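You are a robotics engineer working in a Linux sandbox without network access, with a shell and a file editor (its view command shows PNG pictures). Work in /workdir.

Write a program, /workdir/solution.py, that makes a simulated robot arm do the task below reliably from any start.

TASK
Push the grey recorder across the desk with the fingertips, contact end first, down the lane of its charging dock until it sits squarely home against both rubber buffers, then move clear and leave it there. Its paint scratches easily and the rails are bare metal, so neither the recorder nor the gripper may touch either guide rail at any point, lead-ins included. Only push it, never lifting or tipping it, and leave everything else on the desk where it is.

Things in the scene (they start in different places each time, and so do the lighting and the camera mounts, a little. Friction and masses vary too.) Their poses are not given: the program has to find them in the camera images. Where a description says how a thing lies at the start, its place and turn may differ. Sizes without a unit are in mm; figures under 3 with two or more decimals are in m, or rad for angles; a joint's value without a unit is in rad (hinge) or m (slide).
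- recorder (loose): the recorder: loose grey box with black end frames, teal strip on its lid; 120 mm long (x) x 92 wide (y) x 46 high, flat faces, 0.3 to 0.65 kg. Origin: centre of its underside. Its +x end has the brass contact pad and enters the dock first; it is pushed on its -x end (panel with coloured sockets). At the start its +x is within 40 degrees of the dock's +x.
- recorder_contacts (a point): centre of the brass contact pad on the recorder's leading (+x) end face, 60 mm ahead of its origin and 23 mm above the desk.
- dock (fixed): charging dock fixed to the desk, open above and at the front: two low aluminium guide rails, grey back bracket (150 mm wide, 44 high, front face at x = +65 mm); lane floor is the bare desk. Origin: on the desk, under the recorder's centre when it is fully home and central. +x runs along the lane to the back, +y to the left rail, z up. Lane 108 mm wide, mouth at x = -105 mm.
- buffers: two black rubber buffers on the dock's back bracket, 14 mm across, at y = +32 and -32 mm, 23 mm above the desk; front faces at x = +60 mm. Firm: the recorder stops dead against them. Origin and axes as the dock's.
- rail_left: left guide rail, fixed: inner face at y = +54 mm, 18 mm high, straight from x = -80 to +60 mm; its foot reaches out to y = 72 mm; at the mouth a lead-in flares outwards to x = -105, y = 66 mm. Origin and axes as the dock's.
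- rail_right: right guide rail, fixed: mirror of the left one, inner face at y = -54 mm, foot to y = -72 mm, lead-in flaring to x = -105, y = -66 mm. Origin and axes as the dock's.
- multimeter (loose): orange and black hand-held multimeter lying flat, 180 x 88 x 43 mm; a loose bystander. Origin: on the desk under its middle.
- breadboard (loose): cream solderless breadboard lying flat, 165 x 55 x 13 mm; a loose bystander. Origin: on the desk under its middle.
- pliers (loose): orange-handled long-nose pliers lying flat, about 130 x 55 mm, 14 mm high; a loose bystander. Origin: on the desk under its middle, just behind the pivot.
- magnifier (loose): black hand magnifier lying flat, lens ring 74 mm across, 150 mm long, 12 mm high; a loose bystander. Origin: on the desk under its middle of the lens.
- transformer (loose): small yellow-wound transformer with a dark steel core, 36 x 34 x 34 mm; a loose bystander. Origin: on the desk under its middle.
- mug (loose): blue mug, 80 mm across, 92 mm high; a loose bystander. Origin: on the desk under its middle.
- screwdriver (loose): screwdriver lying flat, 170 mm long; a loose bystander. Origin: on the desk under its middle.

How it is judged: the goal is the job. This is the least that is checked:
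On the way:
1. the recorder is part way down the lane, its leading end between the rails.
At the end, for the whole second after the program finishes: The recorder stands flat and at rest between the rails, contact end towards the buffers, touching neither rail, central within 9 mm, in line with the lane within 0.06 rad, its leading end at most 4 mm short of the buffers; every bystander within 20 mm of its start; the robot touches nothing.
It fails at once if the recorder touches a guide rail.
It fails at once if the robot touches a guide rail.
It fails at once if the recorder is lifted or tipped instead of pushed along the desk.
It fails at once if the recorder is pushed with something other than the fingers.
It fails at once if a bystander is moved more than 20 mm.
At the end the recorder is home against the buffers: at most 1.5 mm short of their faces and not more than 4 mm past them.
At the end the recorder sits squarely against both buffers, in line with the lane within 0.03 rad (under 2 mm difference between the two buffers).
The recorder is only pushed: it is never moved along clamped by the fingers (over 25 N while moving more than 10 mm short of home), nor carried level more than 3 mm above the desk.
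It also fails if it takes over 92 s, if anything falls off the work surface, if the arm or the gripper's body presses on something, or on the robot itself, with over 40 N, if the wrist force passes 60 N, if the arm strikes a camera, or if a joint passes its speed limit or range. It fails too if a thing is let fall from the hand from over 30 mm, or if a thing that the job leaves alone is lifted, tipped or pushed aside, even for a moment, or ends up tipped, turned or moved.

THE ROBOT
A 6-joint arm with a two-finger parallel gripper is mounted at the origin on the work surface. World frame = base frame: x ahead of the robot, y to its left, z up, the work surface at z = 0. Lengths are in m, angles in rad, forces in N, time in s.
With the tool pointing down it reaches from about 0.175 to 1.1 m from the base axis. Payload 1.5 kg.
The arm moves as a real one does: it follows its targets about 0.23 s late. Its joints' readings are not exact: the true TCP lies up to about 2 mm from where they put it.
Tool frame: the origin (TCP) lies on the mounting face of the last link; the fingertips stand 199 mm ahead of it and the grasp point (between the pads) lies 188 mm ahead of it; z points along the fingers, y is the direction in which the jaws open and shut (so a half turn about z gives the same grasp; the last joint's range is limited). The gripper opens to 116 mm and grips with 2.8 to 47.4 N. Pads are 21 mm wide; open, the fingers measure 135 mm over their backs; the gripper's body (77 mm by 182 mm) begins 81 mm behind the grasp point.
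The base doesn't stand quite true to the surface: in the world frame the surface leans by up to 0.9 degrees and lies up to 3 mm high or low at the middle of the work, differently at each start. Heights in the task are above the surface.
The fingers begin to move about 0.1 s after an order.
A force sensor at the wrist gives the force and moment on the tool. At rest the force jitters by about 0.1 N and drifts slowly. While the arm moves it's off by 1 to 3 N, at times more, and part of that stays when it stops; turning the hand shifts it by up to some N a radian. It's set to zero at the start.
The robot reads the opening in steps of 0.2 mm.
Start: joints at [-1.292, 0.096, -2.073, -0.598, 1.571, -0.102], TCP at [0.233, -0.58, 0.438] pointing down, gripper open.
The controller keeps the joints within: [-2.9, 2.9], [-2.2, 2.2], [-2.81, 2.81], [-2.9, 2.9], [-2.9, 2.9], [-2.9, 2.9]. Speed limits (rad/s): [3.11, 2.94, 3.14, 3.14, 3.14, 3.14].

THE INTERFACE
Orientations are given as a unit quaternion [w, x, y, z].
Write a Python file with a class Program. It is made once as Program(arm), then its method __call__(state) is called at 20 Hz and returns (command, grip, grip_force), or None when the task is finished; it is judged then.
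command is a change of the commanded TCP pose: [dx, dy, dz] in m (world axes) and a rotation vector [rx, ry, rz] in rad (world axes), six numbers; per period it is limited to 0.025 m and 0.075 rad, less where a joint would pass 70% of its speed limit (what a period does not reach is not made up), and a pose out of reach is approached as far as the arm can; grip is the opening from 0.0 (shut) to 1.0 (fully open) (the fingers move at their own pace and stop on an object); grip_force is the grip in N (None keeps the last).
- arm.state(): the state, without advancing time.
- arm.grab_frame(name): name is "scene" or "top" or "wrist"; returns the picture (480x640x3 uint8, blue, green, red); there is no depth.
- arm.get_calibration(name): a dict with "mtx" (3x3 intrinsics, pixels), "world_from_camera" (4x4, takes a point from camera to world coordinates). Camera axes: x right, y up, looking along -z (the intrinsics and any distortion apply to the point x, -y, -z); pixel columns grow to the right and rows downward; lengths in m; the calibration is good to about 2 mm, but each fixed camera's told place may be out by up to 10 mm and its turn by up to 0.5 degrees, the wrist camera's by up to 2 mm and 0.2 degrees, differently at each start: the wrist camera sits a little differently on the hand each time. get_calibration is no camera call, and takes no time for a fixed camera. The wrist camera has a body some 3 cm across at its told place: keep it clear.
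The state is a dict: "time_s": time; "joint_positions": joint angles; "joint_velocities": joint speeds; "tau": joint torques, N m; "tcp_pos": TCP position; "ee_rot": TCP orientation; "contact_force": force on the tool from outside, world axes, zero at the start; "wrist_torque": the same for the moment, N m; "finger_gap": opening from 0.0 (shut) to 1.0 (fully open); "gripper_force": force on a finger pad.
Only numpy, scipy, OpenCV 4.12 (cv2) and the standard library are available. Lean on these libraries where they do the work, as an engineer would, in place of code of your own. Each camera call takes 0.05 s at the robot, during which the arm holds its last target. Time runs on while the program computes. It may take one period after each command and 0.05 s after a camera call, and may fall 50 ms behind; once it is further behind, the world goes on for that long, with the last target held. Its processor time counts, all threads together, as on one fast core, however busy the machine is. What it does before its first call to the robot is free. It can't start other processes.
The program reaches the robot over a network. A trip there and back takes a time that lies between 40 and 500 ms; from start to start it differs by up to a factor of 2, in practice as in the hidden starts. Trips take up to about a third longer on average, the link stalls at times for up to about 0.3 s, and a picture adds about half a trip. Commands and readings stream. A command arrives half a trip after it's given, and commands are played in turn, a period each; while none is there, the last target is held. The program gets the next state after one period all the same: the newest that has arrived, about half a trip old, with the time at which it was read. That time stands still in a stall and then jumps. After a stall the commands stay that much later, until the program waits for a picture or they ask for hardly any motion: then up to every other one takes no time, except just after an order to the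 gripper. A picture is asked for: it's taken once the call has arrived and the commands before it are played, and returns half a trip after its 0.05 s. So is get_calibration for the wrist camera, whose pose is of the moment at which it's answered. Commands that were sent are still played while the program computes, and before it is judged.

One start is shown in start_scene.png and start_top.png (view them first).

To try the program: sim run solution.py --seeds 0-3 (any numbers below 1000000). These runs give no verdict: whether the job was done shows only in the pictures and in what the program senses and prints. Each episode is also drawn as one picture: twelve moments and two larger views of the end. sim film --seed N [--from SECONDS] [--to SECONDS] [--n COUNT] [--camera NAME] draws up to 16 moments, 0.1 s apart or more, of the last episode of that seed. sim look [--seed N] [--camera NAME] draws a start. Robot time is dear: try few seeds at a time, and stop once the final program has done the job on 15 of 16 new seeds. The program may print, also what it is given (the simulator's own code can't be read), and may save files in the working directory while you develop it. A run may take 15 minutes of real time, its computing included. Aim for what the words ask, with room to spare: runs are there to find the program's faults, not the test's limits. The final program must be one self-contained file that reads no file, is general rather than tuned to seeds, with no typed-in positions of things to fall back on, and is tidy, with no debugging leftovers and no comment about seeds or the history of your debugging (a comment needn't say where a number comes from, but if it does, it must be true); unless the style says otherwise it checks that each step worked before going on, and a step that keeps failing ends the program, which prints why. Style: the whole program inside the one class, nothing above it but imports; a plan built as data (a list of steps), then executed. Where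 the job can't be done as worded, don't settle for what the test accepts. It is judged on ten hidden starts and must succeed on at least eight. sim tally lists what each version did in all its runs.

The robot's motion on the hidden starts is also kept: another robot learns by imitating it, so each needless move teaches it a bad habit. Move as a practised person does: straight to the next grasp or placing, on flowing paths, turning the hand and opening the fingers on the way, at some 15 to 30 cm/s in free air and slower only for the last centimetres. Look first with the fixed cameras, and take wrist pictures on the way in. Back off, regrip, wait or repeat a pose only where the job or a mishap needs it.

View /workdir/start_scene.png

View /workdir/start_top.png

```bash
cd /workdir; ls -la; sim --help; sim run --help; sim look --help; sim film --help; nproc; python3 -c "import cv2,scipy;print(cv2.__version__,scipy.__version__)"
```

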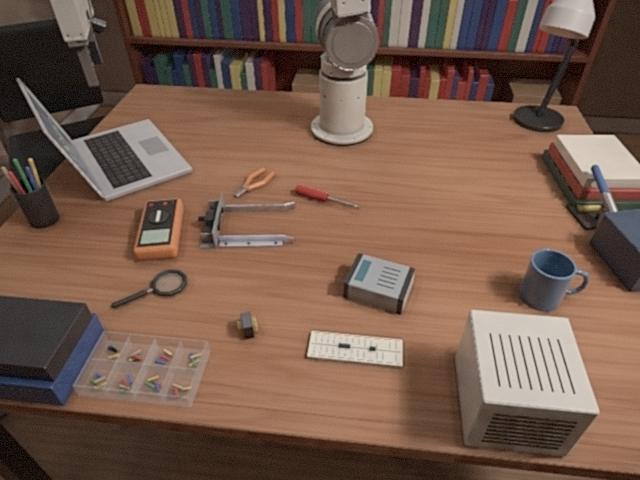

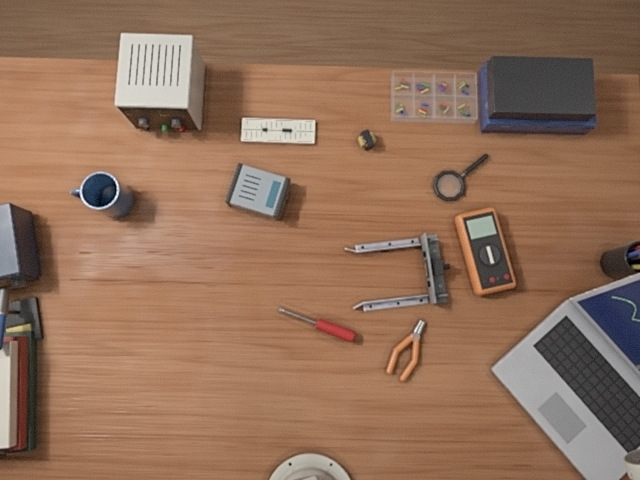

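```text
total 888
drwxr-xr-x  3 agent agent   4096 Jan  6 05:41 .
drwxr-xr-x 23 root  root    4096 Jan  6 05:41 ..
drwxr-xr-x  2 agent agent   4096 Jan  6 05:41 pics
-rw-r--r--  1 agent agent 467220 Jan  1  1970 start_scene.png
-rw-r--r--  1 agent agent 423377 Jan  1  1970 start_top.png
usage: sim [-h] {run,look,film,tally} ...

positional arguments:
  {run,look,film,tally}

options:
  -h, --help            show this help message and exit
usage: sim run [-h] [--seeds SEEDS] [--film] program

positional arguments:
  program

options:
  -h, --help     show this help message and exit
  --seeds SEEDS
  --film
usage: sim look [-h] [--seed SEED] [--camera CAMERA]

options:
  -h, --help       show this help message and exit
  --seed SEED
  --camera CAMERA
usage: sim film [-h] [--seed SEED] [--from START] [--to STOP] [--n N]
                [--camera CAMERA]

options:
  -h, --help       show this help message and exit
  --seed SEED
  --from START
  --to STOP
  --n N
  --camera CAMERA
4
4.12.0 1.16.1
```

```bash
cd /workdir; for s in 0 1 2 3 4 5 6 7 8 9 10 11; do sim look --seed $s --camera top; done; sim look --seed 0 --camera wrist; sim look --seed 0; ls pics; sim tally
```

```text
picture: /workdir/pics/look_1.png
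picture: /workdir/pics/look_2.png
picture: /workdir/pics/look_3.png
picture: /workdir/pics/look_4.png
picture: /workdir/pics/look_5.png
picture: /workdir/pics/look_6.png
picture: /workdir/pics/look_7.png
picture: /workdir/pics/look_8.png
picture: /workdir/pics/look_9.png
picture: /workdir/pics/look_10.png
picture: /workdir/pics/look_11.png
picture: /workdir/pics/look_12.png
picture: /workdir/pics/look_13.png
picture: /workdir/pics/look_14.png
look_1.png
look_10.png
look_11.png
look_12.png
look_13.png
look_14.png
look_2.png
look_3.png
look_4.png
look_5.png
look_6.png
look_7.png
look_8.png
look_9.png
no runs yet
```

```bash
cd /workdir; python3 -c "
import cv2,numpy as np
I=[cv2.imread(f'pics/look_{i}.png') for i in range(1,15)]
print([i.shape for i in I])
cv2.imwrite('m1.png',np.vstack([np.hstack(I[0:3]),np.hstack(I[3:6])]))
cv2.imwrite('m2.png',np.vstack([np.hstack(I[6:9]),np.hstack(I[9:12])]))
"
```

View /workdir/m1.png

View /workdir/m2.png

View /workdir/pics/look_13.png

```text
[(480, 640, 3), (480, 640, 3), (480, 640, 3), (480, 640, 3), (480, 640, 3), (480, 640, 3), (480, 640, 3), (480, 640, 3), (480, 640, 3), (480, 640, 3), (480, 640, 3), (480, 640, 3), (480, 640, 3), (480, 640, 3)]
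```

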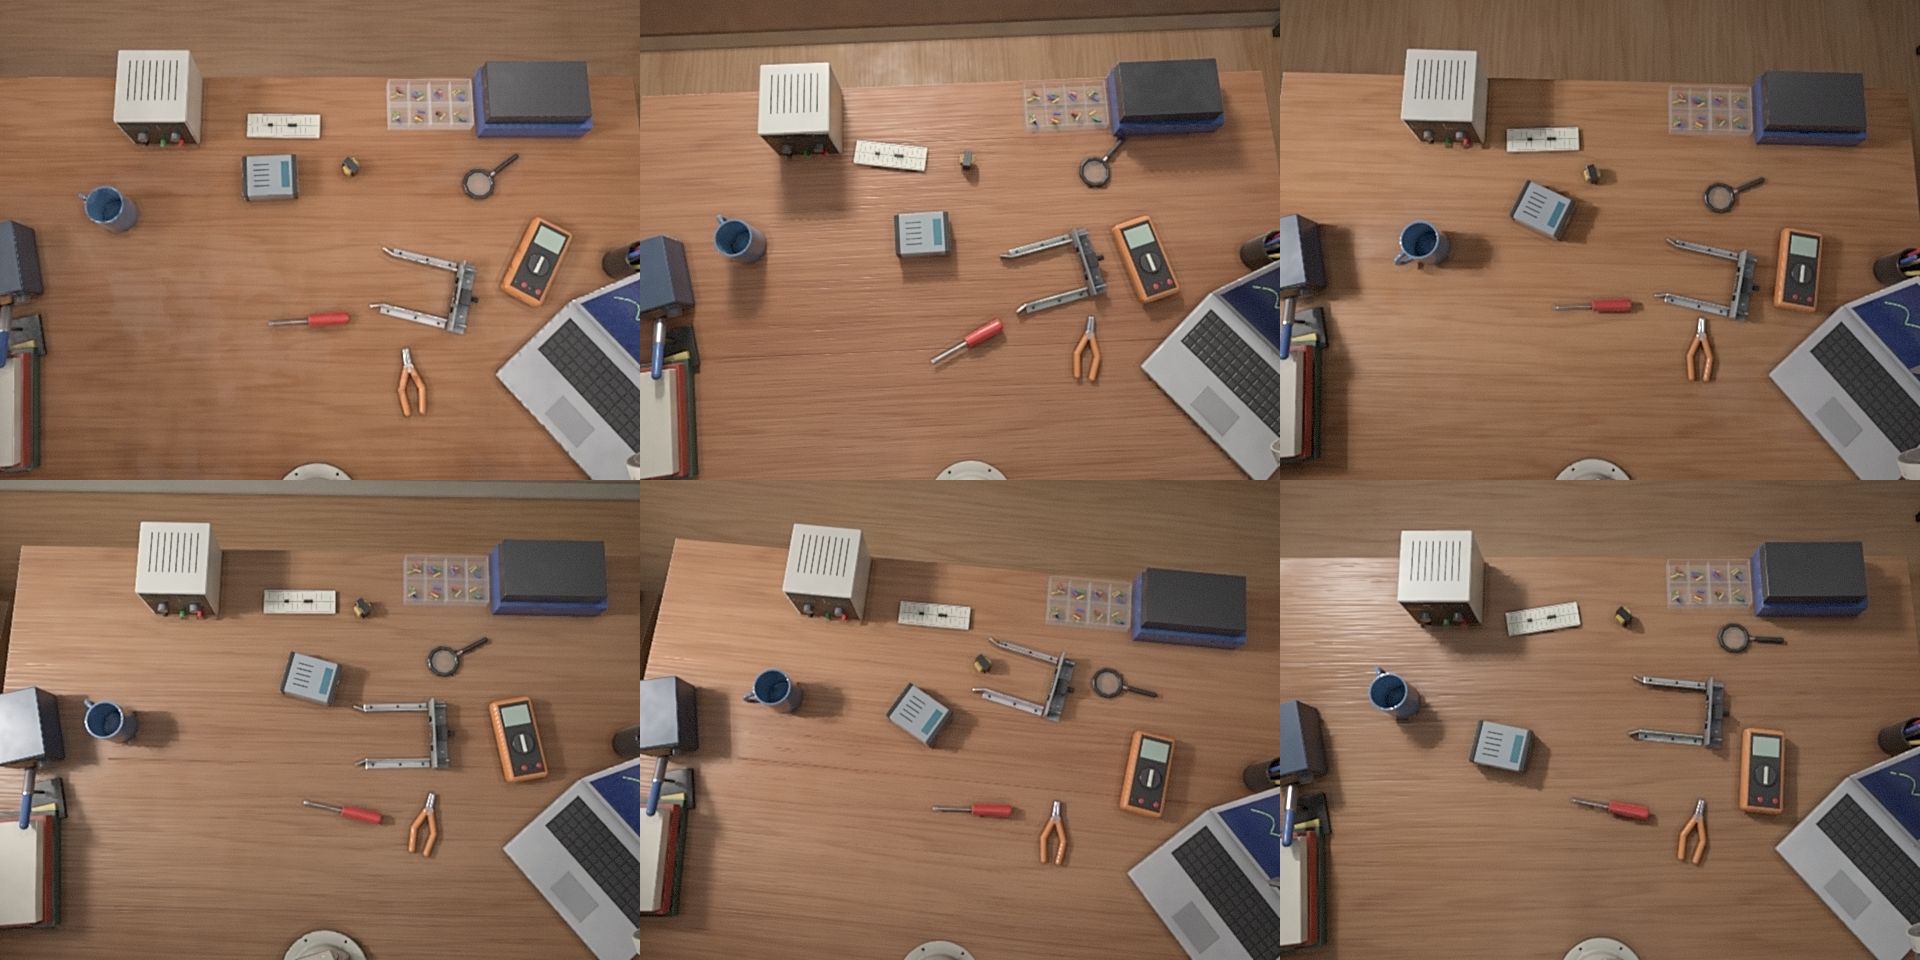

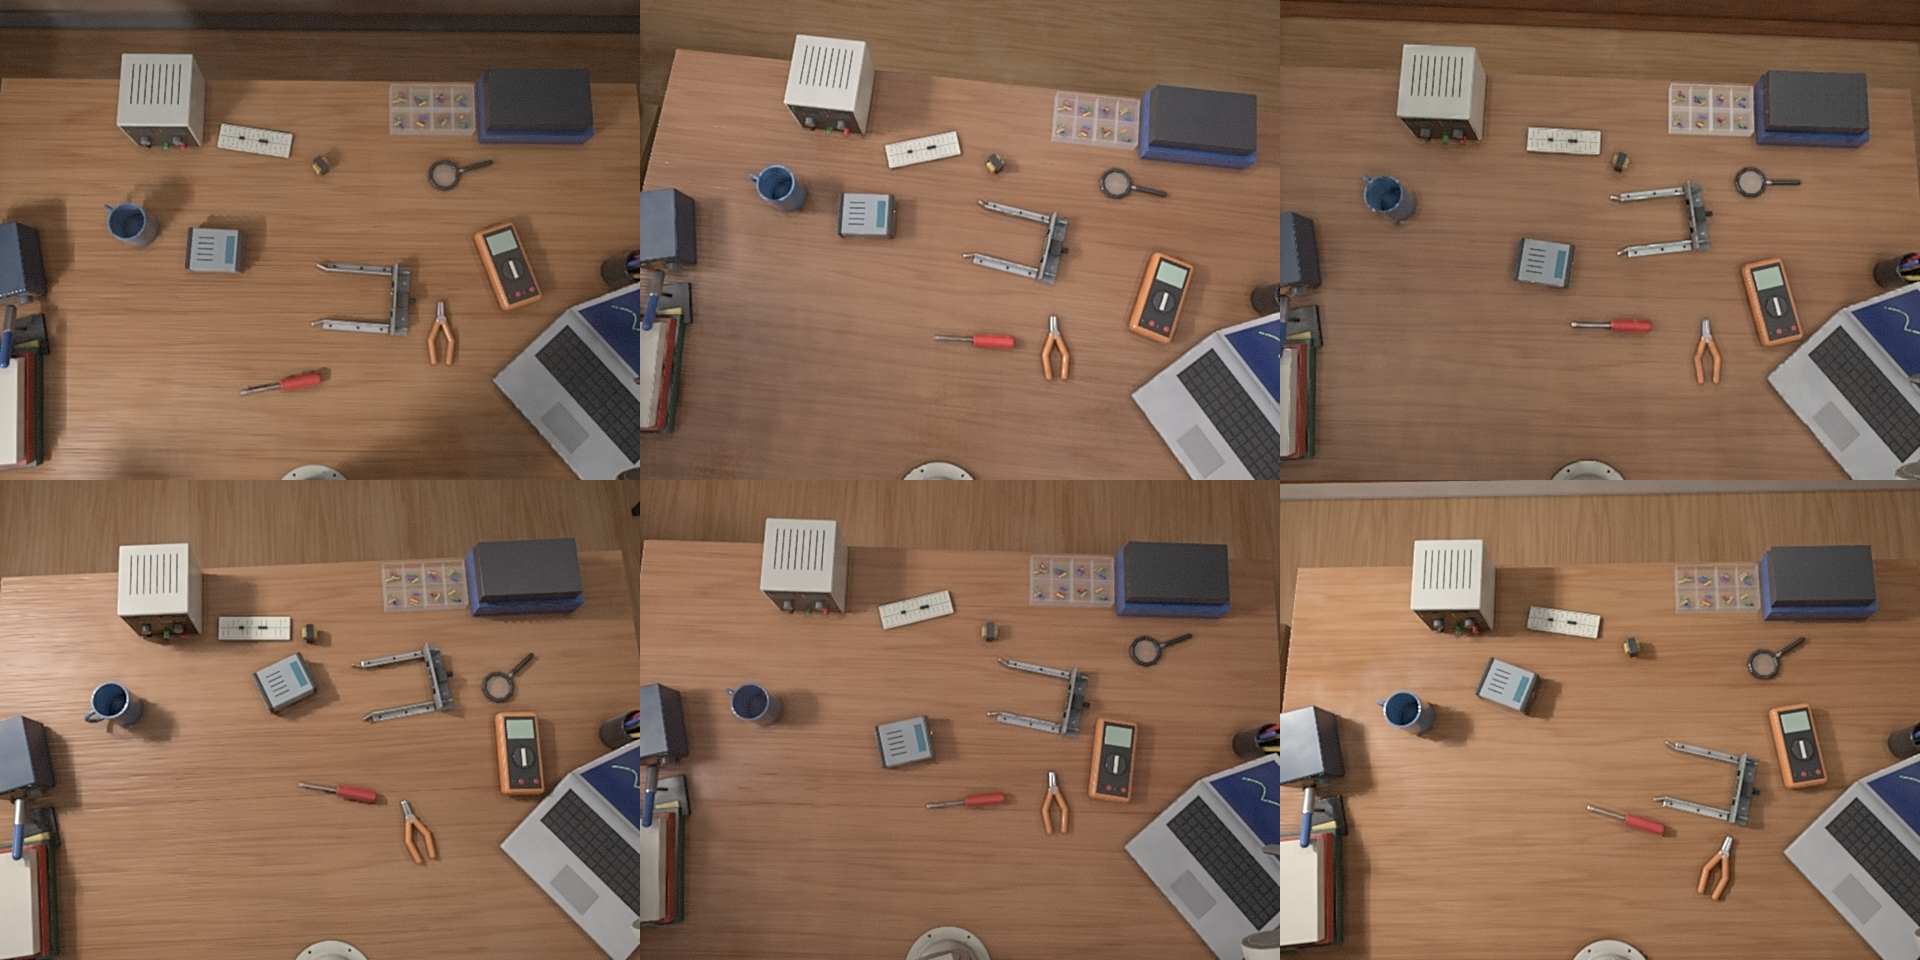

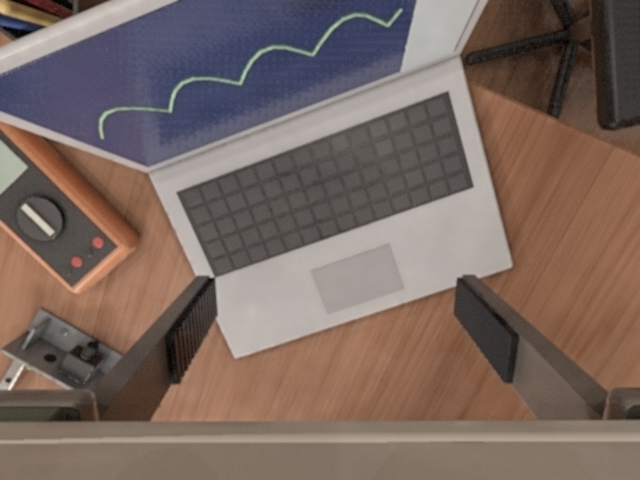

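```bash
cd /workdir; mkdir -p data; cat > probe.py <<'E'
import numpy as np, pickle, time
class Program:
    def __init__(s, arm):
        s.arm=arm
    def __call__(s, st):
        a=s.arm
        d={'st':st}
        for n in ('top','scene','wrist'):
            d[n]=a.grab_frame(n); d[n+'_c']=a.get_calibration(n)
            print(n, d[n+'_c'], a.state()['time_s'])
        print(st)
        pickle.dump(d,open(f'data/p_{time.time():.3f}.pkl','wb'))
        return None
E
sim run probe.py --seeds 4; ls data; sim look --seed 4 --camera scene
python3 -c "
import cv2,numpy as np
a=cv2.imread('pics/look_5.png')[100:300,220:480];b=cv2.imread('pics/look_4.png')[130:330,250:510]
cv2.imwrite('z.png',cv2.resize(np.hstack([a,b]),None,fx=3.5,fy=3.5,interpolation=cv2.INTER_CUBIC))"
```

View /workdir/z.png

```text
seed 4: ran (1.67 s)
  peaks (forces smoothed over 0.04 s; joint_speed as a share of its limit): {'wrist_N': 0.02, 'joint_speed': 0.0}
  printed:
    top {'mtx': array([[536.78148215,   0.        , 320.51095614],
           [  0.        , 536.78148215, 237.589078  ],
           [  0.        ,   0.        ,   1.        ]]), 'world_from_camera': array([[ 0.09051024,  0.97736748, -0.19120855,  0.33148188],
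           [-0.99588469,  0.08972097, -0.01279966, -0.00355182],
           [ 0.00464545,  0.19158017,  0.98146597,  1.19408567],
           [ 0.        ,  0.        ,  0.        ,  1.        ]])} 0.0917
    scene {'mtx': array([[477.32371118,   0.        , 322.9412499 ],
           [  0.        , 477.32371118, 238.78293835],
           [  0.        ,   0.        ,   1.        ]]), 'world_from_camera': array([[-0.12827902, -0.64243843,  0.75552456,  1.31289081],
           [ 0.9917031 , -0.07669286,  0.10316576,  0.12841521],
           [-0.00833431,  0.76249005,  0.64694626,  0.72373957],
           [ 0.        ,  0.        ,  0.        ,  1.        ]])} 0.2
    wrist {'mtx': array([[393.97015064,   0.        , 321.30694737],
           [  0.        , 393.97015064, 234.89940739],
           [  0.        ,   0.        ,   1.        ]]), 'world_from_camera': array([[-9.28104664e-01,  3.59647698e-01,  9.63081807e-02,
             2.67508477e-01],
           [-3.72319396e-01, -8.96523758e-01, -2.40048785e-01,
            -6.49856217e-01],
           [ 9.57893882e-06, -2.58647801e-01,  9.65971695e-01,
             4.17268479e-01],
           [ 0.00000000e+00,  0.00000000e+00,  0.00000000e+00,
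             1.00000000e+00]])} 0.35
    {'time_s': 0.0, 'joint_positions': array([-1.2915013 ,  0.09601885, -2.07382576, -0.59746706,  1.57079995,
           -0.10250076]), 'joint_velocities': array([-0.00025219,  0.00023843, -0.00043386, -0.00073883, -0.00075212,
            0.00019642]), 'tau': array([  0.22181832, -20.50587121,  20.80409316,  -2.39404537,
            -0.03434532,  -0.02328467]), 'tcp_pos': array([ 0.23279381, -0.57985354,  0.43698268]), 'ee_rot': array([-5.08903086e-04,  8.28428238e-01, -5.60094661e-01, -6.05055957e-04]), 'contact_force': array([0., 0., 0.]), 'wrist_torque': array([ 0.0016054 , -0.00300262,  0.01405081]), 'gripper_force': 0.0, 'finger_gap': 0.999603516635063}
1 run
p_1799214141.762.pkl
picture: /workdir/pics/look_15.png
```

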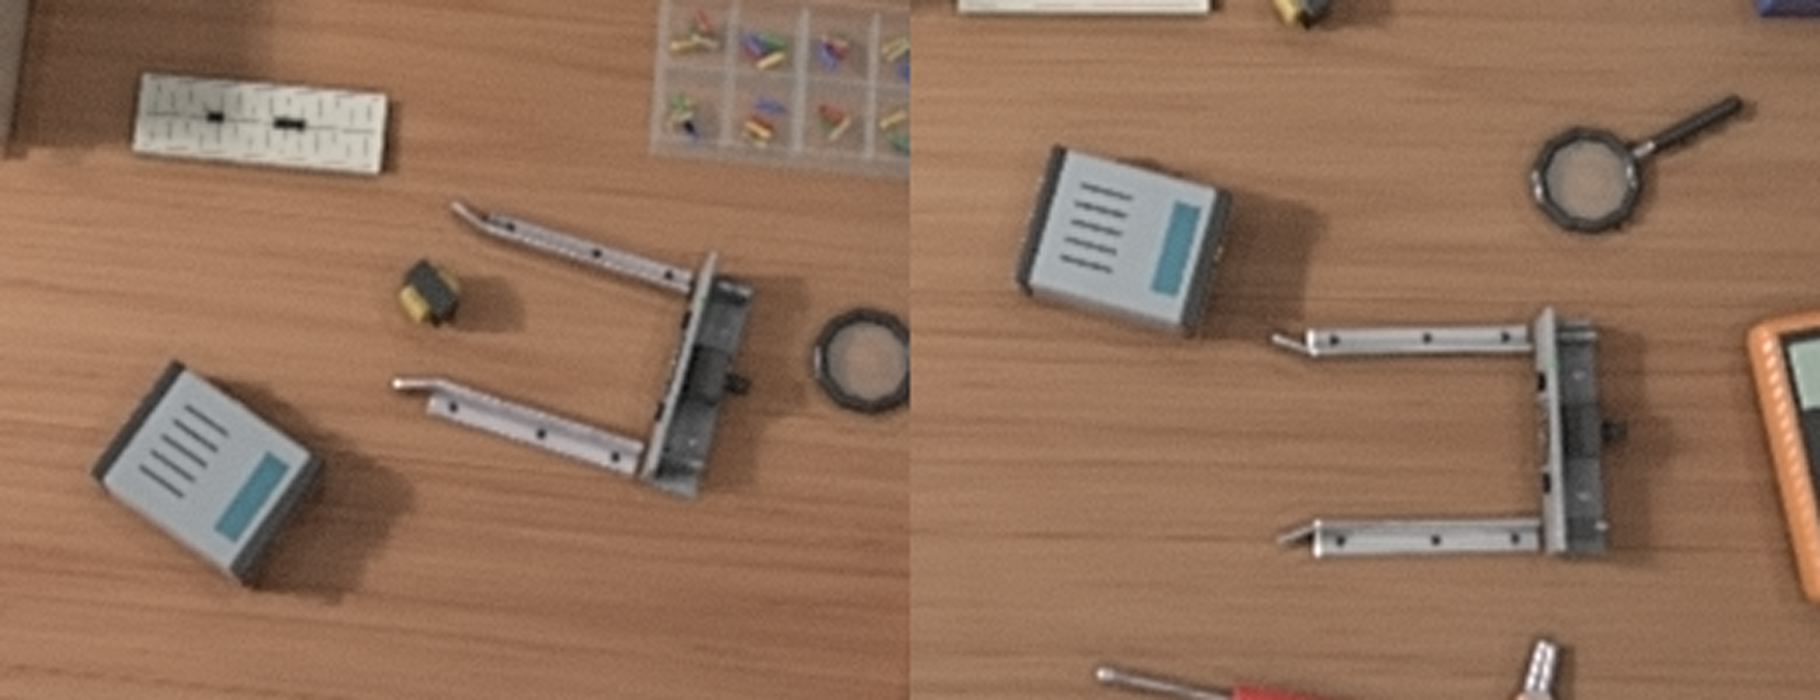

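```bash
cd /workdir; rm data/*; cat > probe.py <<'E'
import numpy as np, pickle, time
class Program:
    def __init__(s, arm):
        s.arm=arm
    def __call__(s, st):
        a=s.arm
        d={'st':st}; T=[]
        for n in ('top','scene'):
            d[n]=a.grab_frame(n); d[n+'_c']=a.get_calibration(n); T.append(a.state()['time_s'])
        d['wrist_c']=a.get_calibration('wrist')
        print(T)
        pickle.dump(d,open('data/last.pkl','wb'))
        return None
E
for s in $(seq 0 23); do sim run probe.py --seeds $s | grep -E "seed|\["; mv data/last.pkl data/s$s.pkl; done; ls pics | tail -3
```

```text
seed 0: ran (1.58 s)
    [0.1, 0.2167]
seed 1: ran (1.61 s)
    [0.1, 0.2333]
seed 2: ran (1.63 s)
    [0.1083, 0.25]
seed 3: ran (1.6 s)
    [0.1, 0.225]
seed 4: ran (1.56 s)
    [0.0917, 0.2]
seed 5: ran (1.6 s)
    [0.1, 0.225]
seed 6: ran (1.62 s)
    [0.1083, 0.25]
seed 7: ran (1.62 s)
    [0.1083, 0.2417]
seed 8: ran (1.57 s)
    [0.1, 0.2167]
seed 9: ran (1.58 s)
    [0.0917, 0.2083]
seed 10: ran (1.63 s)
    [0.1083, 0.25]
seed 11: ran (1.58 s)
    [0.1, 0.2167]
seed 12: ran (1.58 s)
    [0.1, 0.2167]
seed 13: ran (1.58 s)
    [0.0917, 0.2167]
seed 14: ran (1.56 s)
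    [0.0917, 0.2]
seed 15: ran (1.57 s)
    [0.1, 0.2083]
seed 16: ran (1.56 s)
    [0.0917, 0.2]
seed 17: ran (1.6 s)
    [0.1, 0.225]
seed 18: ran (1.56 s)
    [0.0917, 0.2]
seed 19: ran (1.57 s)
    [0.0917, 0.2083]
seed 20: ran (1.56 s)
    [0.0917, 0.2]
seed 21: ran (1.58 s)
    [0.0917, 0.2167]
seed 22: ran (1.59 s)
    [0.0917, 0.2167]
seed 23: ran (1.6 s)
    [0.1, 0.225]
look_7.png
look_8.png
look_9.png
```

```bash
cd /workdir; cat > util.py <<'E'
import numpy as np, cv2, pickle
def load(s): return pickle.load(open(f'data/s{s}.pkl','rb'))
def proj(c,P):
    T=np.linalg.inv(c['world_from_camera']); q=P@T[:3,:3].T+T[:3,3]; q=q*[1,-1,-1]
    u=q@c['mtx'].T; return u[...,:2]/u[...,2:]
def ortho(img,c,z,x0=0.25,x1=0.9,y0=-0.45,y1=0.4,res=0.002):
    X,Y=np.meshgrid(np.arange(x1,x0,-res),np.arange(y1,y0,-res),indexing='ij')
    u=proj(c,np.dstack([X,Y,np.full_like(X,z)])).astype(np.float32)
    return cv2.remap(img,u[...,0],u[...,1],cv2.INTER_CUBIC)
E
python3 -c "
from util import *
I=[ortho(load(s)['top'],load(s)['top_c'],0.02) for s in range(24)]
for s,i in enumerate(I): cv2.putText(i,str(s),(5,300),0,1,(255,255,255),2)
cv2.imwrite('m1.png',np.vstack([np.hstack(I[k:k+4]) for k in range(12,24,4)]))
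d=load(0); print(d['wrist_c'])
from scipy.spatial.transform import Rotation as R
for s in range(4):
  d=load(s);st=d['st'];T=np.eye(4);T[:3,:3]=R.from_quat(st['ee_rot'],scalar_first=True).as_matrix();T[:3,3]=st['tcp_pos']
  print(np.round(np.linalg.inv(T)@d['wrist_c']['world_from_camera'],4))
"
```

View /workdir/m1.png

```text
{'mtx': array([[393.97015064,   0.        , 321.30694737],
       [  0.        , 393.97015064, 234.89940739],
       [  0.        ,   0.        ,   1.        ]]), 'world_from_camera': array([[-9.28102081e-01,  3.59655192e-01,  9.63050862e-02,
         2.67514891e-01],
       [-3.72325834e-01, -8.96520329e-01, -2.40051605e-01,
        -6.49850390e-01],
       [ 3.66143894e-06, -2.58649266e-01,  9.65971302e-01,
         4.17267554e-01],
       [ 0.00000000e+00,  0.00000000e+00,  0.00000000e+00,
         1.00000000e+00]])}
[[-3.000e-04  9.664e-01  2.572e-01  7.790e-02]
 [ 1.000e+00  3.000e-04 -1.000e-04 -6.100e-03]
 [-2.000e-04  2.572e-01 -9.664e-01  1.960e-02]
 [ 0.000e+00  0.000e+00  0.000e+00  1.000e+00]]
[[-3.000e-04  9.664e-01  2.571e-01  7.790e-02]
 [ 1.000e+00  3.000e-04 -1.000e-04 -6.100e-03]
 [-2.000e-04  2.571e-01 -9.664e-01  1.960e-02]
 [ 0.000e+00  0.000e+00  0.000e+00  1.000e+00]]
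[[-3.000e-04  9.664e-01  2.571e-01  7.790e-02]
 [ 1.000e+00  3.000e-04 -1.000e-04 -6.100e-03]
 [-2.000e-04  2.571e-01 -9.664e-01  1.960e-02]
 [ 0.000e+00  0.000e+00  0.000e+00  1.000e+00]]
[[-3.000e-04  9.664e-01  2.571e-01  7.790e-02]
 [ 1.000e+00  3.000e-04 -1.000e-04 -6.100e-03]
 [-2.000e-04  2.571e-01 -9.664e-01  1.960e-02]
 [ 0.000e+00  0.000e+00  0.000e+00  1.000e+00]]
```

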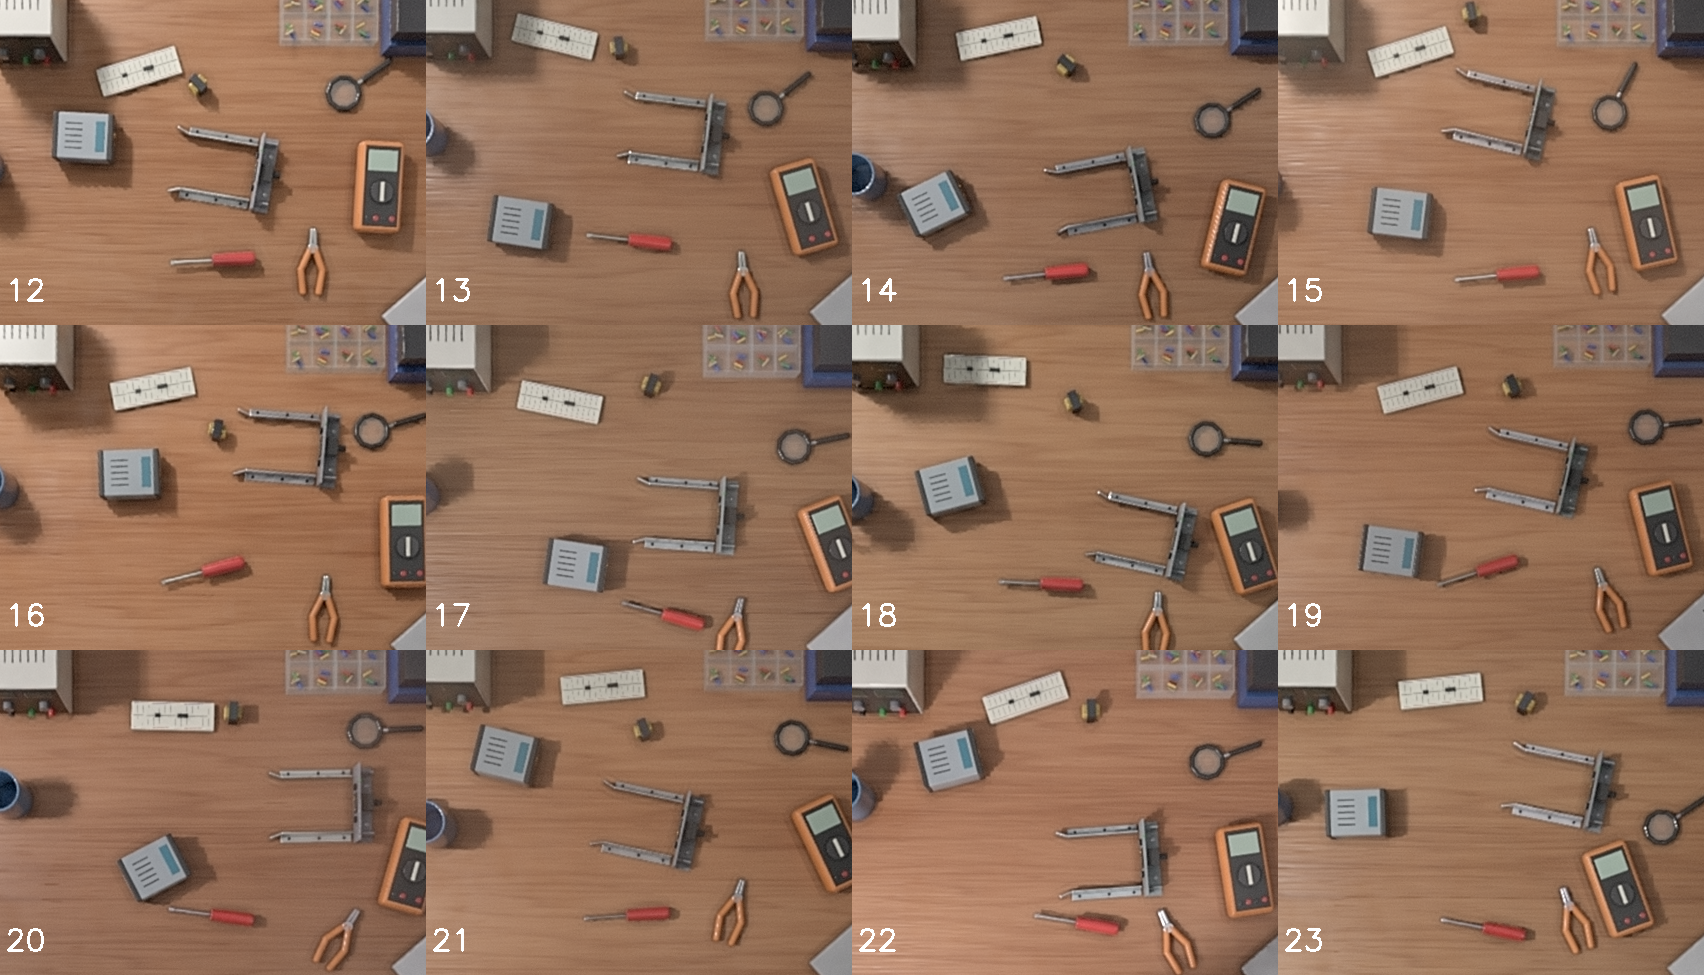

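```bash
cd /workdir; cat > seg.py <<'E'
from util import *
def feats(img):
    L=np.log(cv2.GaussianBlur(img.astype(np.float32),(0,0),0.7)+6)
    return np.dstack([L[...,2]-L[...,0], L[...,1]-0.5*(L[...,2]+L[...,0]), L.mean(2)])
if __name__=='__main__':
    rows=[]
    for s in (5,9,14,6):
        d=load(s); r=[]
        for n in ('top','scene'):
            o=ortho(d[n],d[n+'_c'],0.0,y1=0.5); f=feats(o)
            r+= [o,cv2.cvtColor(np.clip(f[...,0]*200+40,0,255).astype(np.uint8),8)]
        rows.append(np.hstack(r))
    cv2.imwrite('m1.png',np.vstack(rows))
E
python3 seg.py
```

View /workdir/m1.png

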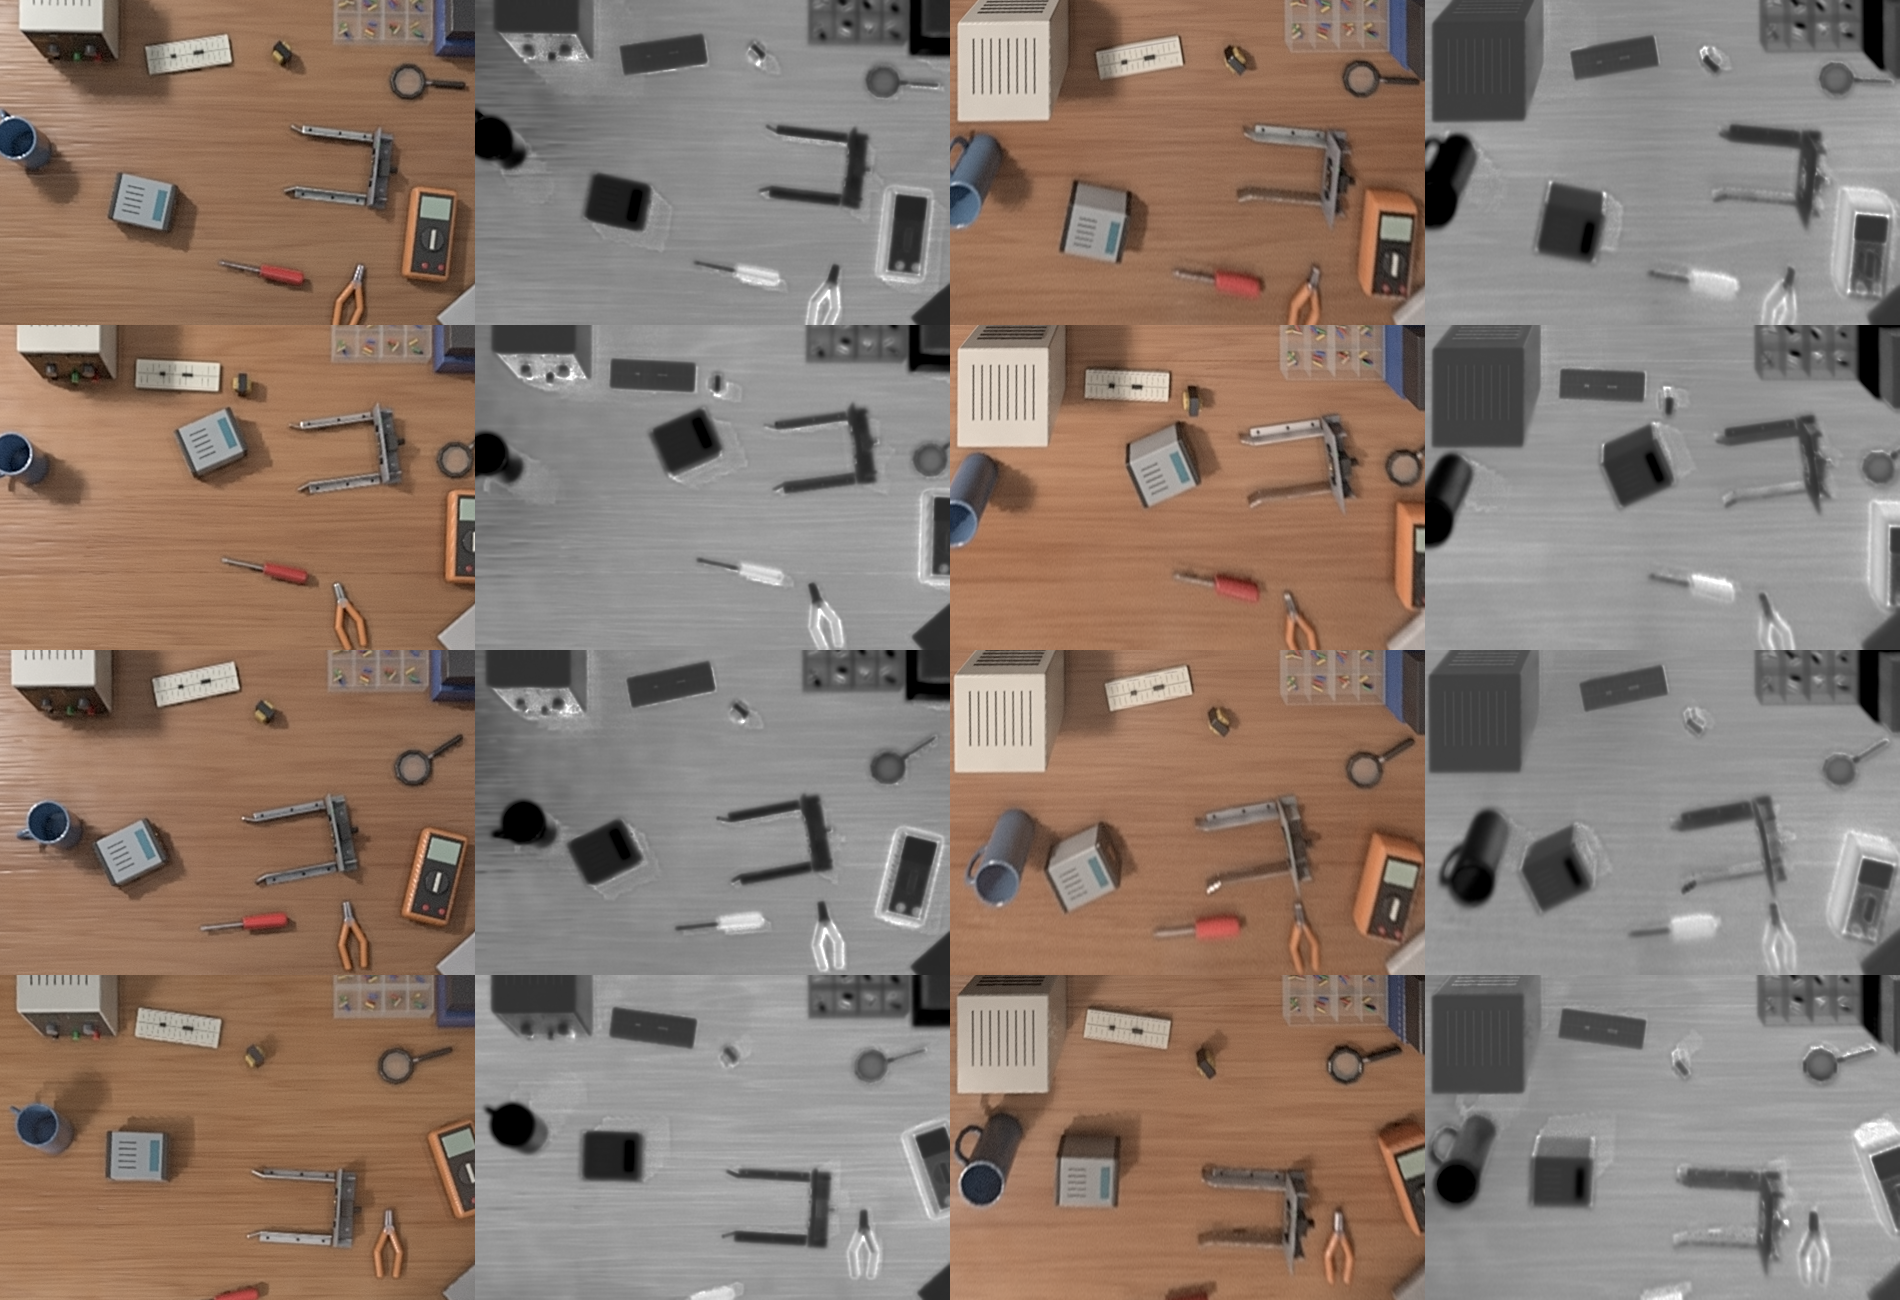

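```bash
cd /workdir; cat > coarse.py <<'E'
import numpy as np, cv2
def proj(c,P):
    T=np.linalg.inv(c['world_from_camera']); q=P@T[:3,:3].T+T[:3,3]; q=q*[1,-1,-1]
    u=q@c['mtx'].T; return u[...,:2]/u[...,2:]
def match(img,c,z,rects,half):
    res=0.004
    L=np.log(img.astype(np.float32)+6); f=cv2.GaussianBlur(L[...,0]-L[...,2],(0,0),0.8)
    X,Y=np.meshgrid(np.arange(0.15,1.0,res),np.arange(-0.6,0.6,res),indexing='ij')
    u=proj(c,np.dstack([X,Y,np.full_like(X,z)])).astype(np.float32)
    o=cv2.remap(f,u[...,0],u[...,1],cv2.INTER_LINEAR,borderMode=cv2.BORDER_REPLICATE)
    n=int(half/res); a,b=np.mgrid[-n:n+1,-n:n+1]*res
    best=(-1,)
    for yaw in np.radians(np.arange(-180,180,4)):
        x=a*np.cos(yaw)+b*np.sin(yaw); y=-a*np.sin(yaw)+b*np.cos(yaw)
        t=np.zeros(a.shape,np.float32)
        for x0,x1,y0,y1,v in rects:
            t+=v*np.clip(np.minimum(x-x0,x1-x)/res+.5,0,1)*np.clip(np.minimum(y-y0,y1-y)/res+.5,0,1)
        r=cv2.matchTemplate(o,t,cv2.TM_CCOEFF_NORMED); _,m,_,(j,i)=cv2.minMaxLoc(r)
        if m>best[0]: best=(m,X[i+n,0],Y[0,j+n],yaw)
    return best
def coarse(img,c):
    r=match(img,c,0.04,[(-.06,.06,-.048,.048,1),(.022,.042,-.032,.032,1)],0.075)
    d=match(img,c,0.01,[(-.08,.065,.054,.072,1),(-.08,.065,-.072,-.054,1),(-.105,-.08,.058,.064,1),(-.105,-.08,-.064,-.058,1),(.065,.105,-.075,.075,1)],0.12)
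    return r,d
E
python3 -c "
from util import *; from coarse import coarse; import time
for s in range(24):
  D=load(s);t=time.time();r,d=coarse(D['top'],D['top_c']);t=time.time()-t
  c,n=np.cos(d[3]),np.sin(d[3]);e=np.subtract(r[1:3],d[1:3])
  print(s,np.round(r,3),np.round(d,3),'rel',round((c*e[0]+n*e[1])*1e3),round((-n*e[0]+c*e[1])*1e3),round(np.degrees(r[3]-d[3])),round(t,2))
"
```

```text
0 [ 0.952  0.702  0.1   -1.536] [ 0.943  0.454 -0.228 -1.815] rel -378 161 16 0.19
1 [ 0.951  0.566  0.096 -1.536] [ 0.924  0.474 -0.188 -1.326] rel -253 158 -12 0.18
2 [ 0.955  0.63   0.124 -2.025] [ 0.904  0.486 -0.24  -1.815] rel -388 52 -12 0.17
3 [ 0.957  0.626  0.04  -1.815] [ 0.951  0.51  -0.164 -1.536] rel -200 123 -16 0.18
4 [ 0.959  0.558  0.104 -2.094] [ 0.901  0.67  -0.12  -1.815] rel -190 -163 -16 0.17
5 [ 0.955  0.49   0.208 -1.815] [ 0.932  0.57  -0.172 -1.676] rel -370 -119 -8 0.17
6 [ 0.951  0.534  0.22  -1.606] [ 0.93   0.438 -0.1   -1.606] rel -323 85 0 0.17
7 [ 0.963  0.582  0.228 -1.466] [ 0.934  0.57  -0.104 -1.745] rel -329 -46 16 0.17
8 [ 0.96   0.502  0.104 -1.676] [ 0.926  0.606 -0.152 -1.466] rel -265 -77 -12 0.17
9 [ 0.954  0.658  0.076 -1.187] [ 0.935  0.646 -0.188 -1.466] rel -261 40 16 0.18
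10 [ 0.95   0.482  0.108 -1.326] [ 0.936  0.594 -0.184 -1.745] rel -268 -161 24 0.17
11 [ 0.95   0.626  0.224 -1.955] [ 0.935  0.41  -0.216 -1.815] rel -479 103 -8 0.17
12 [ 0.95   0.622  0.232 -1.606] [ 0.936  0.566 -0.044 -1.745] rel -282 7 8 0.17
13 [ 0.956  0.454  0.208 -1.745] [ 0.935  0.642 -0.092 -1.676] rel -279 -218 -4 0.17
14 [ 0.951  0.49   0.236 -1.117] [ 0.95   0.518 -0.096 -1.396] rel -332 30 16 0.17
15 [ 0.948  0.47   0.152 -1.676] [ 0.919  0.678 -0.04  -1.815] rel -136 -248 8 0.17
16 [ 0.94   0.602  0.14  -1.536] [ 0.918  0.662 -0.172 -1.676] rel -304 -92 8 0.17
17 [ 0.958  0.418  0.1   -1.676] [ 0.923  0.522 -0.12  -1.676] rel -208 -126 0 0.17
18 [ 0.951  0.574  0.2   -1.326] [ 0.922  0.486 -0.176 -1.815] rel -386 -6 28 0.17
19 [ 0.944  0.446  0.172 -1.676] [ 0.926  0.61  -0.108 -1.815] rel -232 -227 8 0.17
20 [ 0.962  0.462  0.092 -1.117] [ 0.923  0.594 -0.244 -1.536] rel -340 -120 24 0.17
21 [ 0.952  0.686  0.24  -1.815] [ 0.93   0.554 -0.044 -1.815] rel -307 59 0 0.17
22 [ 0.946  0.674  0.204 -1.326] [ 0.892  0.478 -0.112 -1.536] rel -309 207 12 0.17
23 [ 0.949  0.57   0.24  -1.536] [ 0.913  0.63  -0.16  -1.815] rel -374 -155 16 0.17
```

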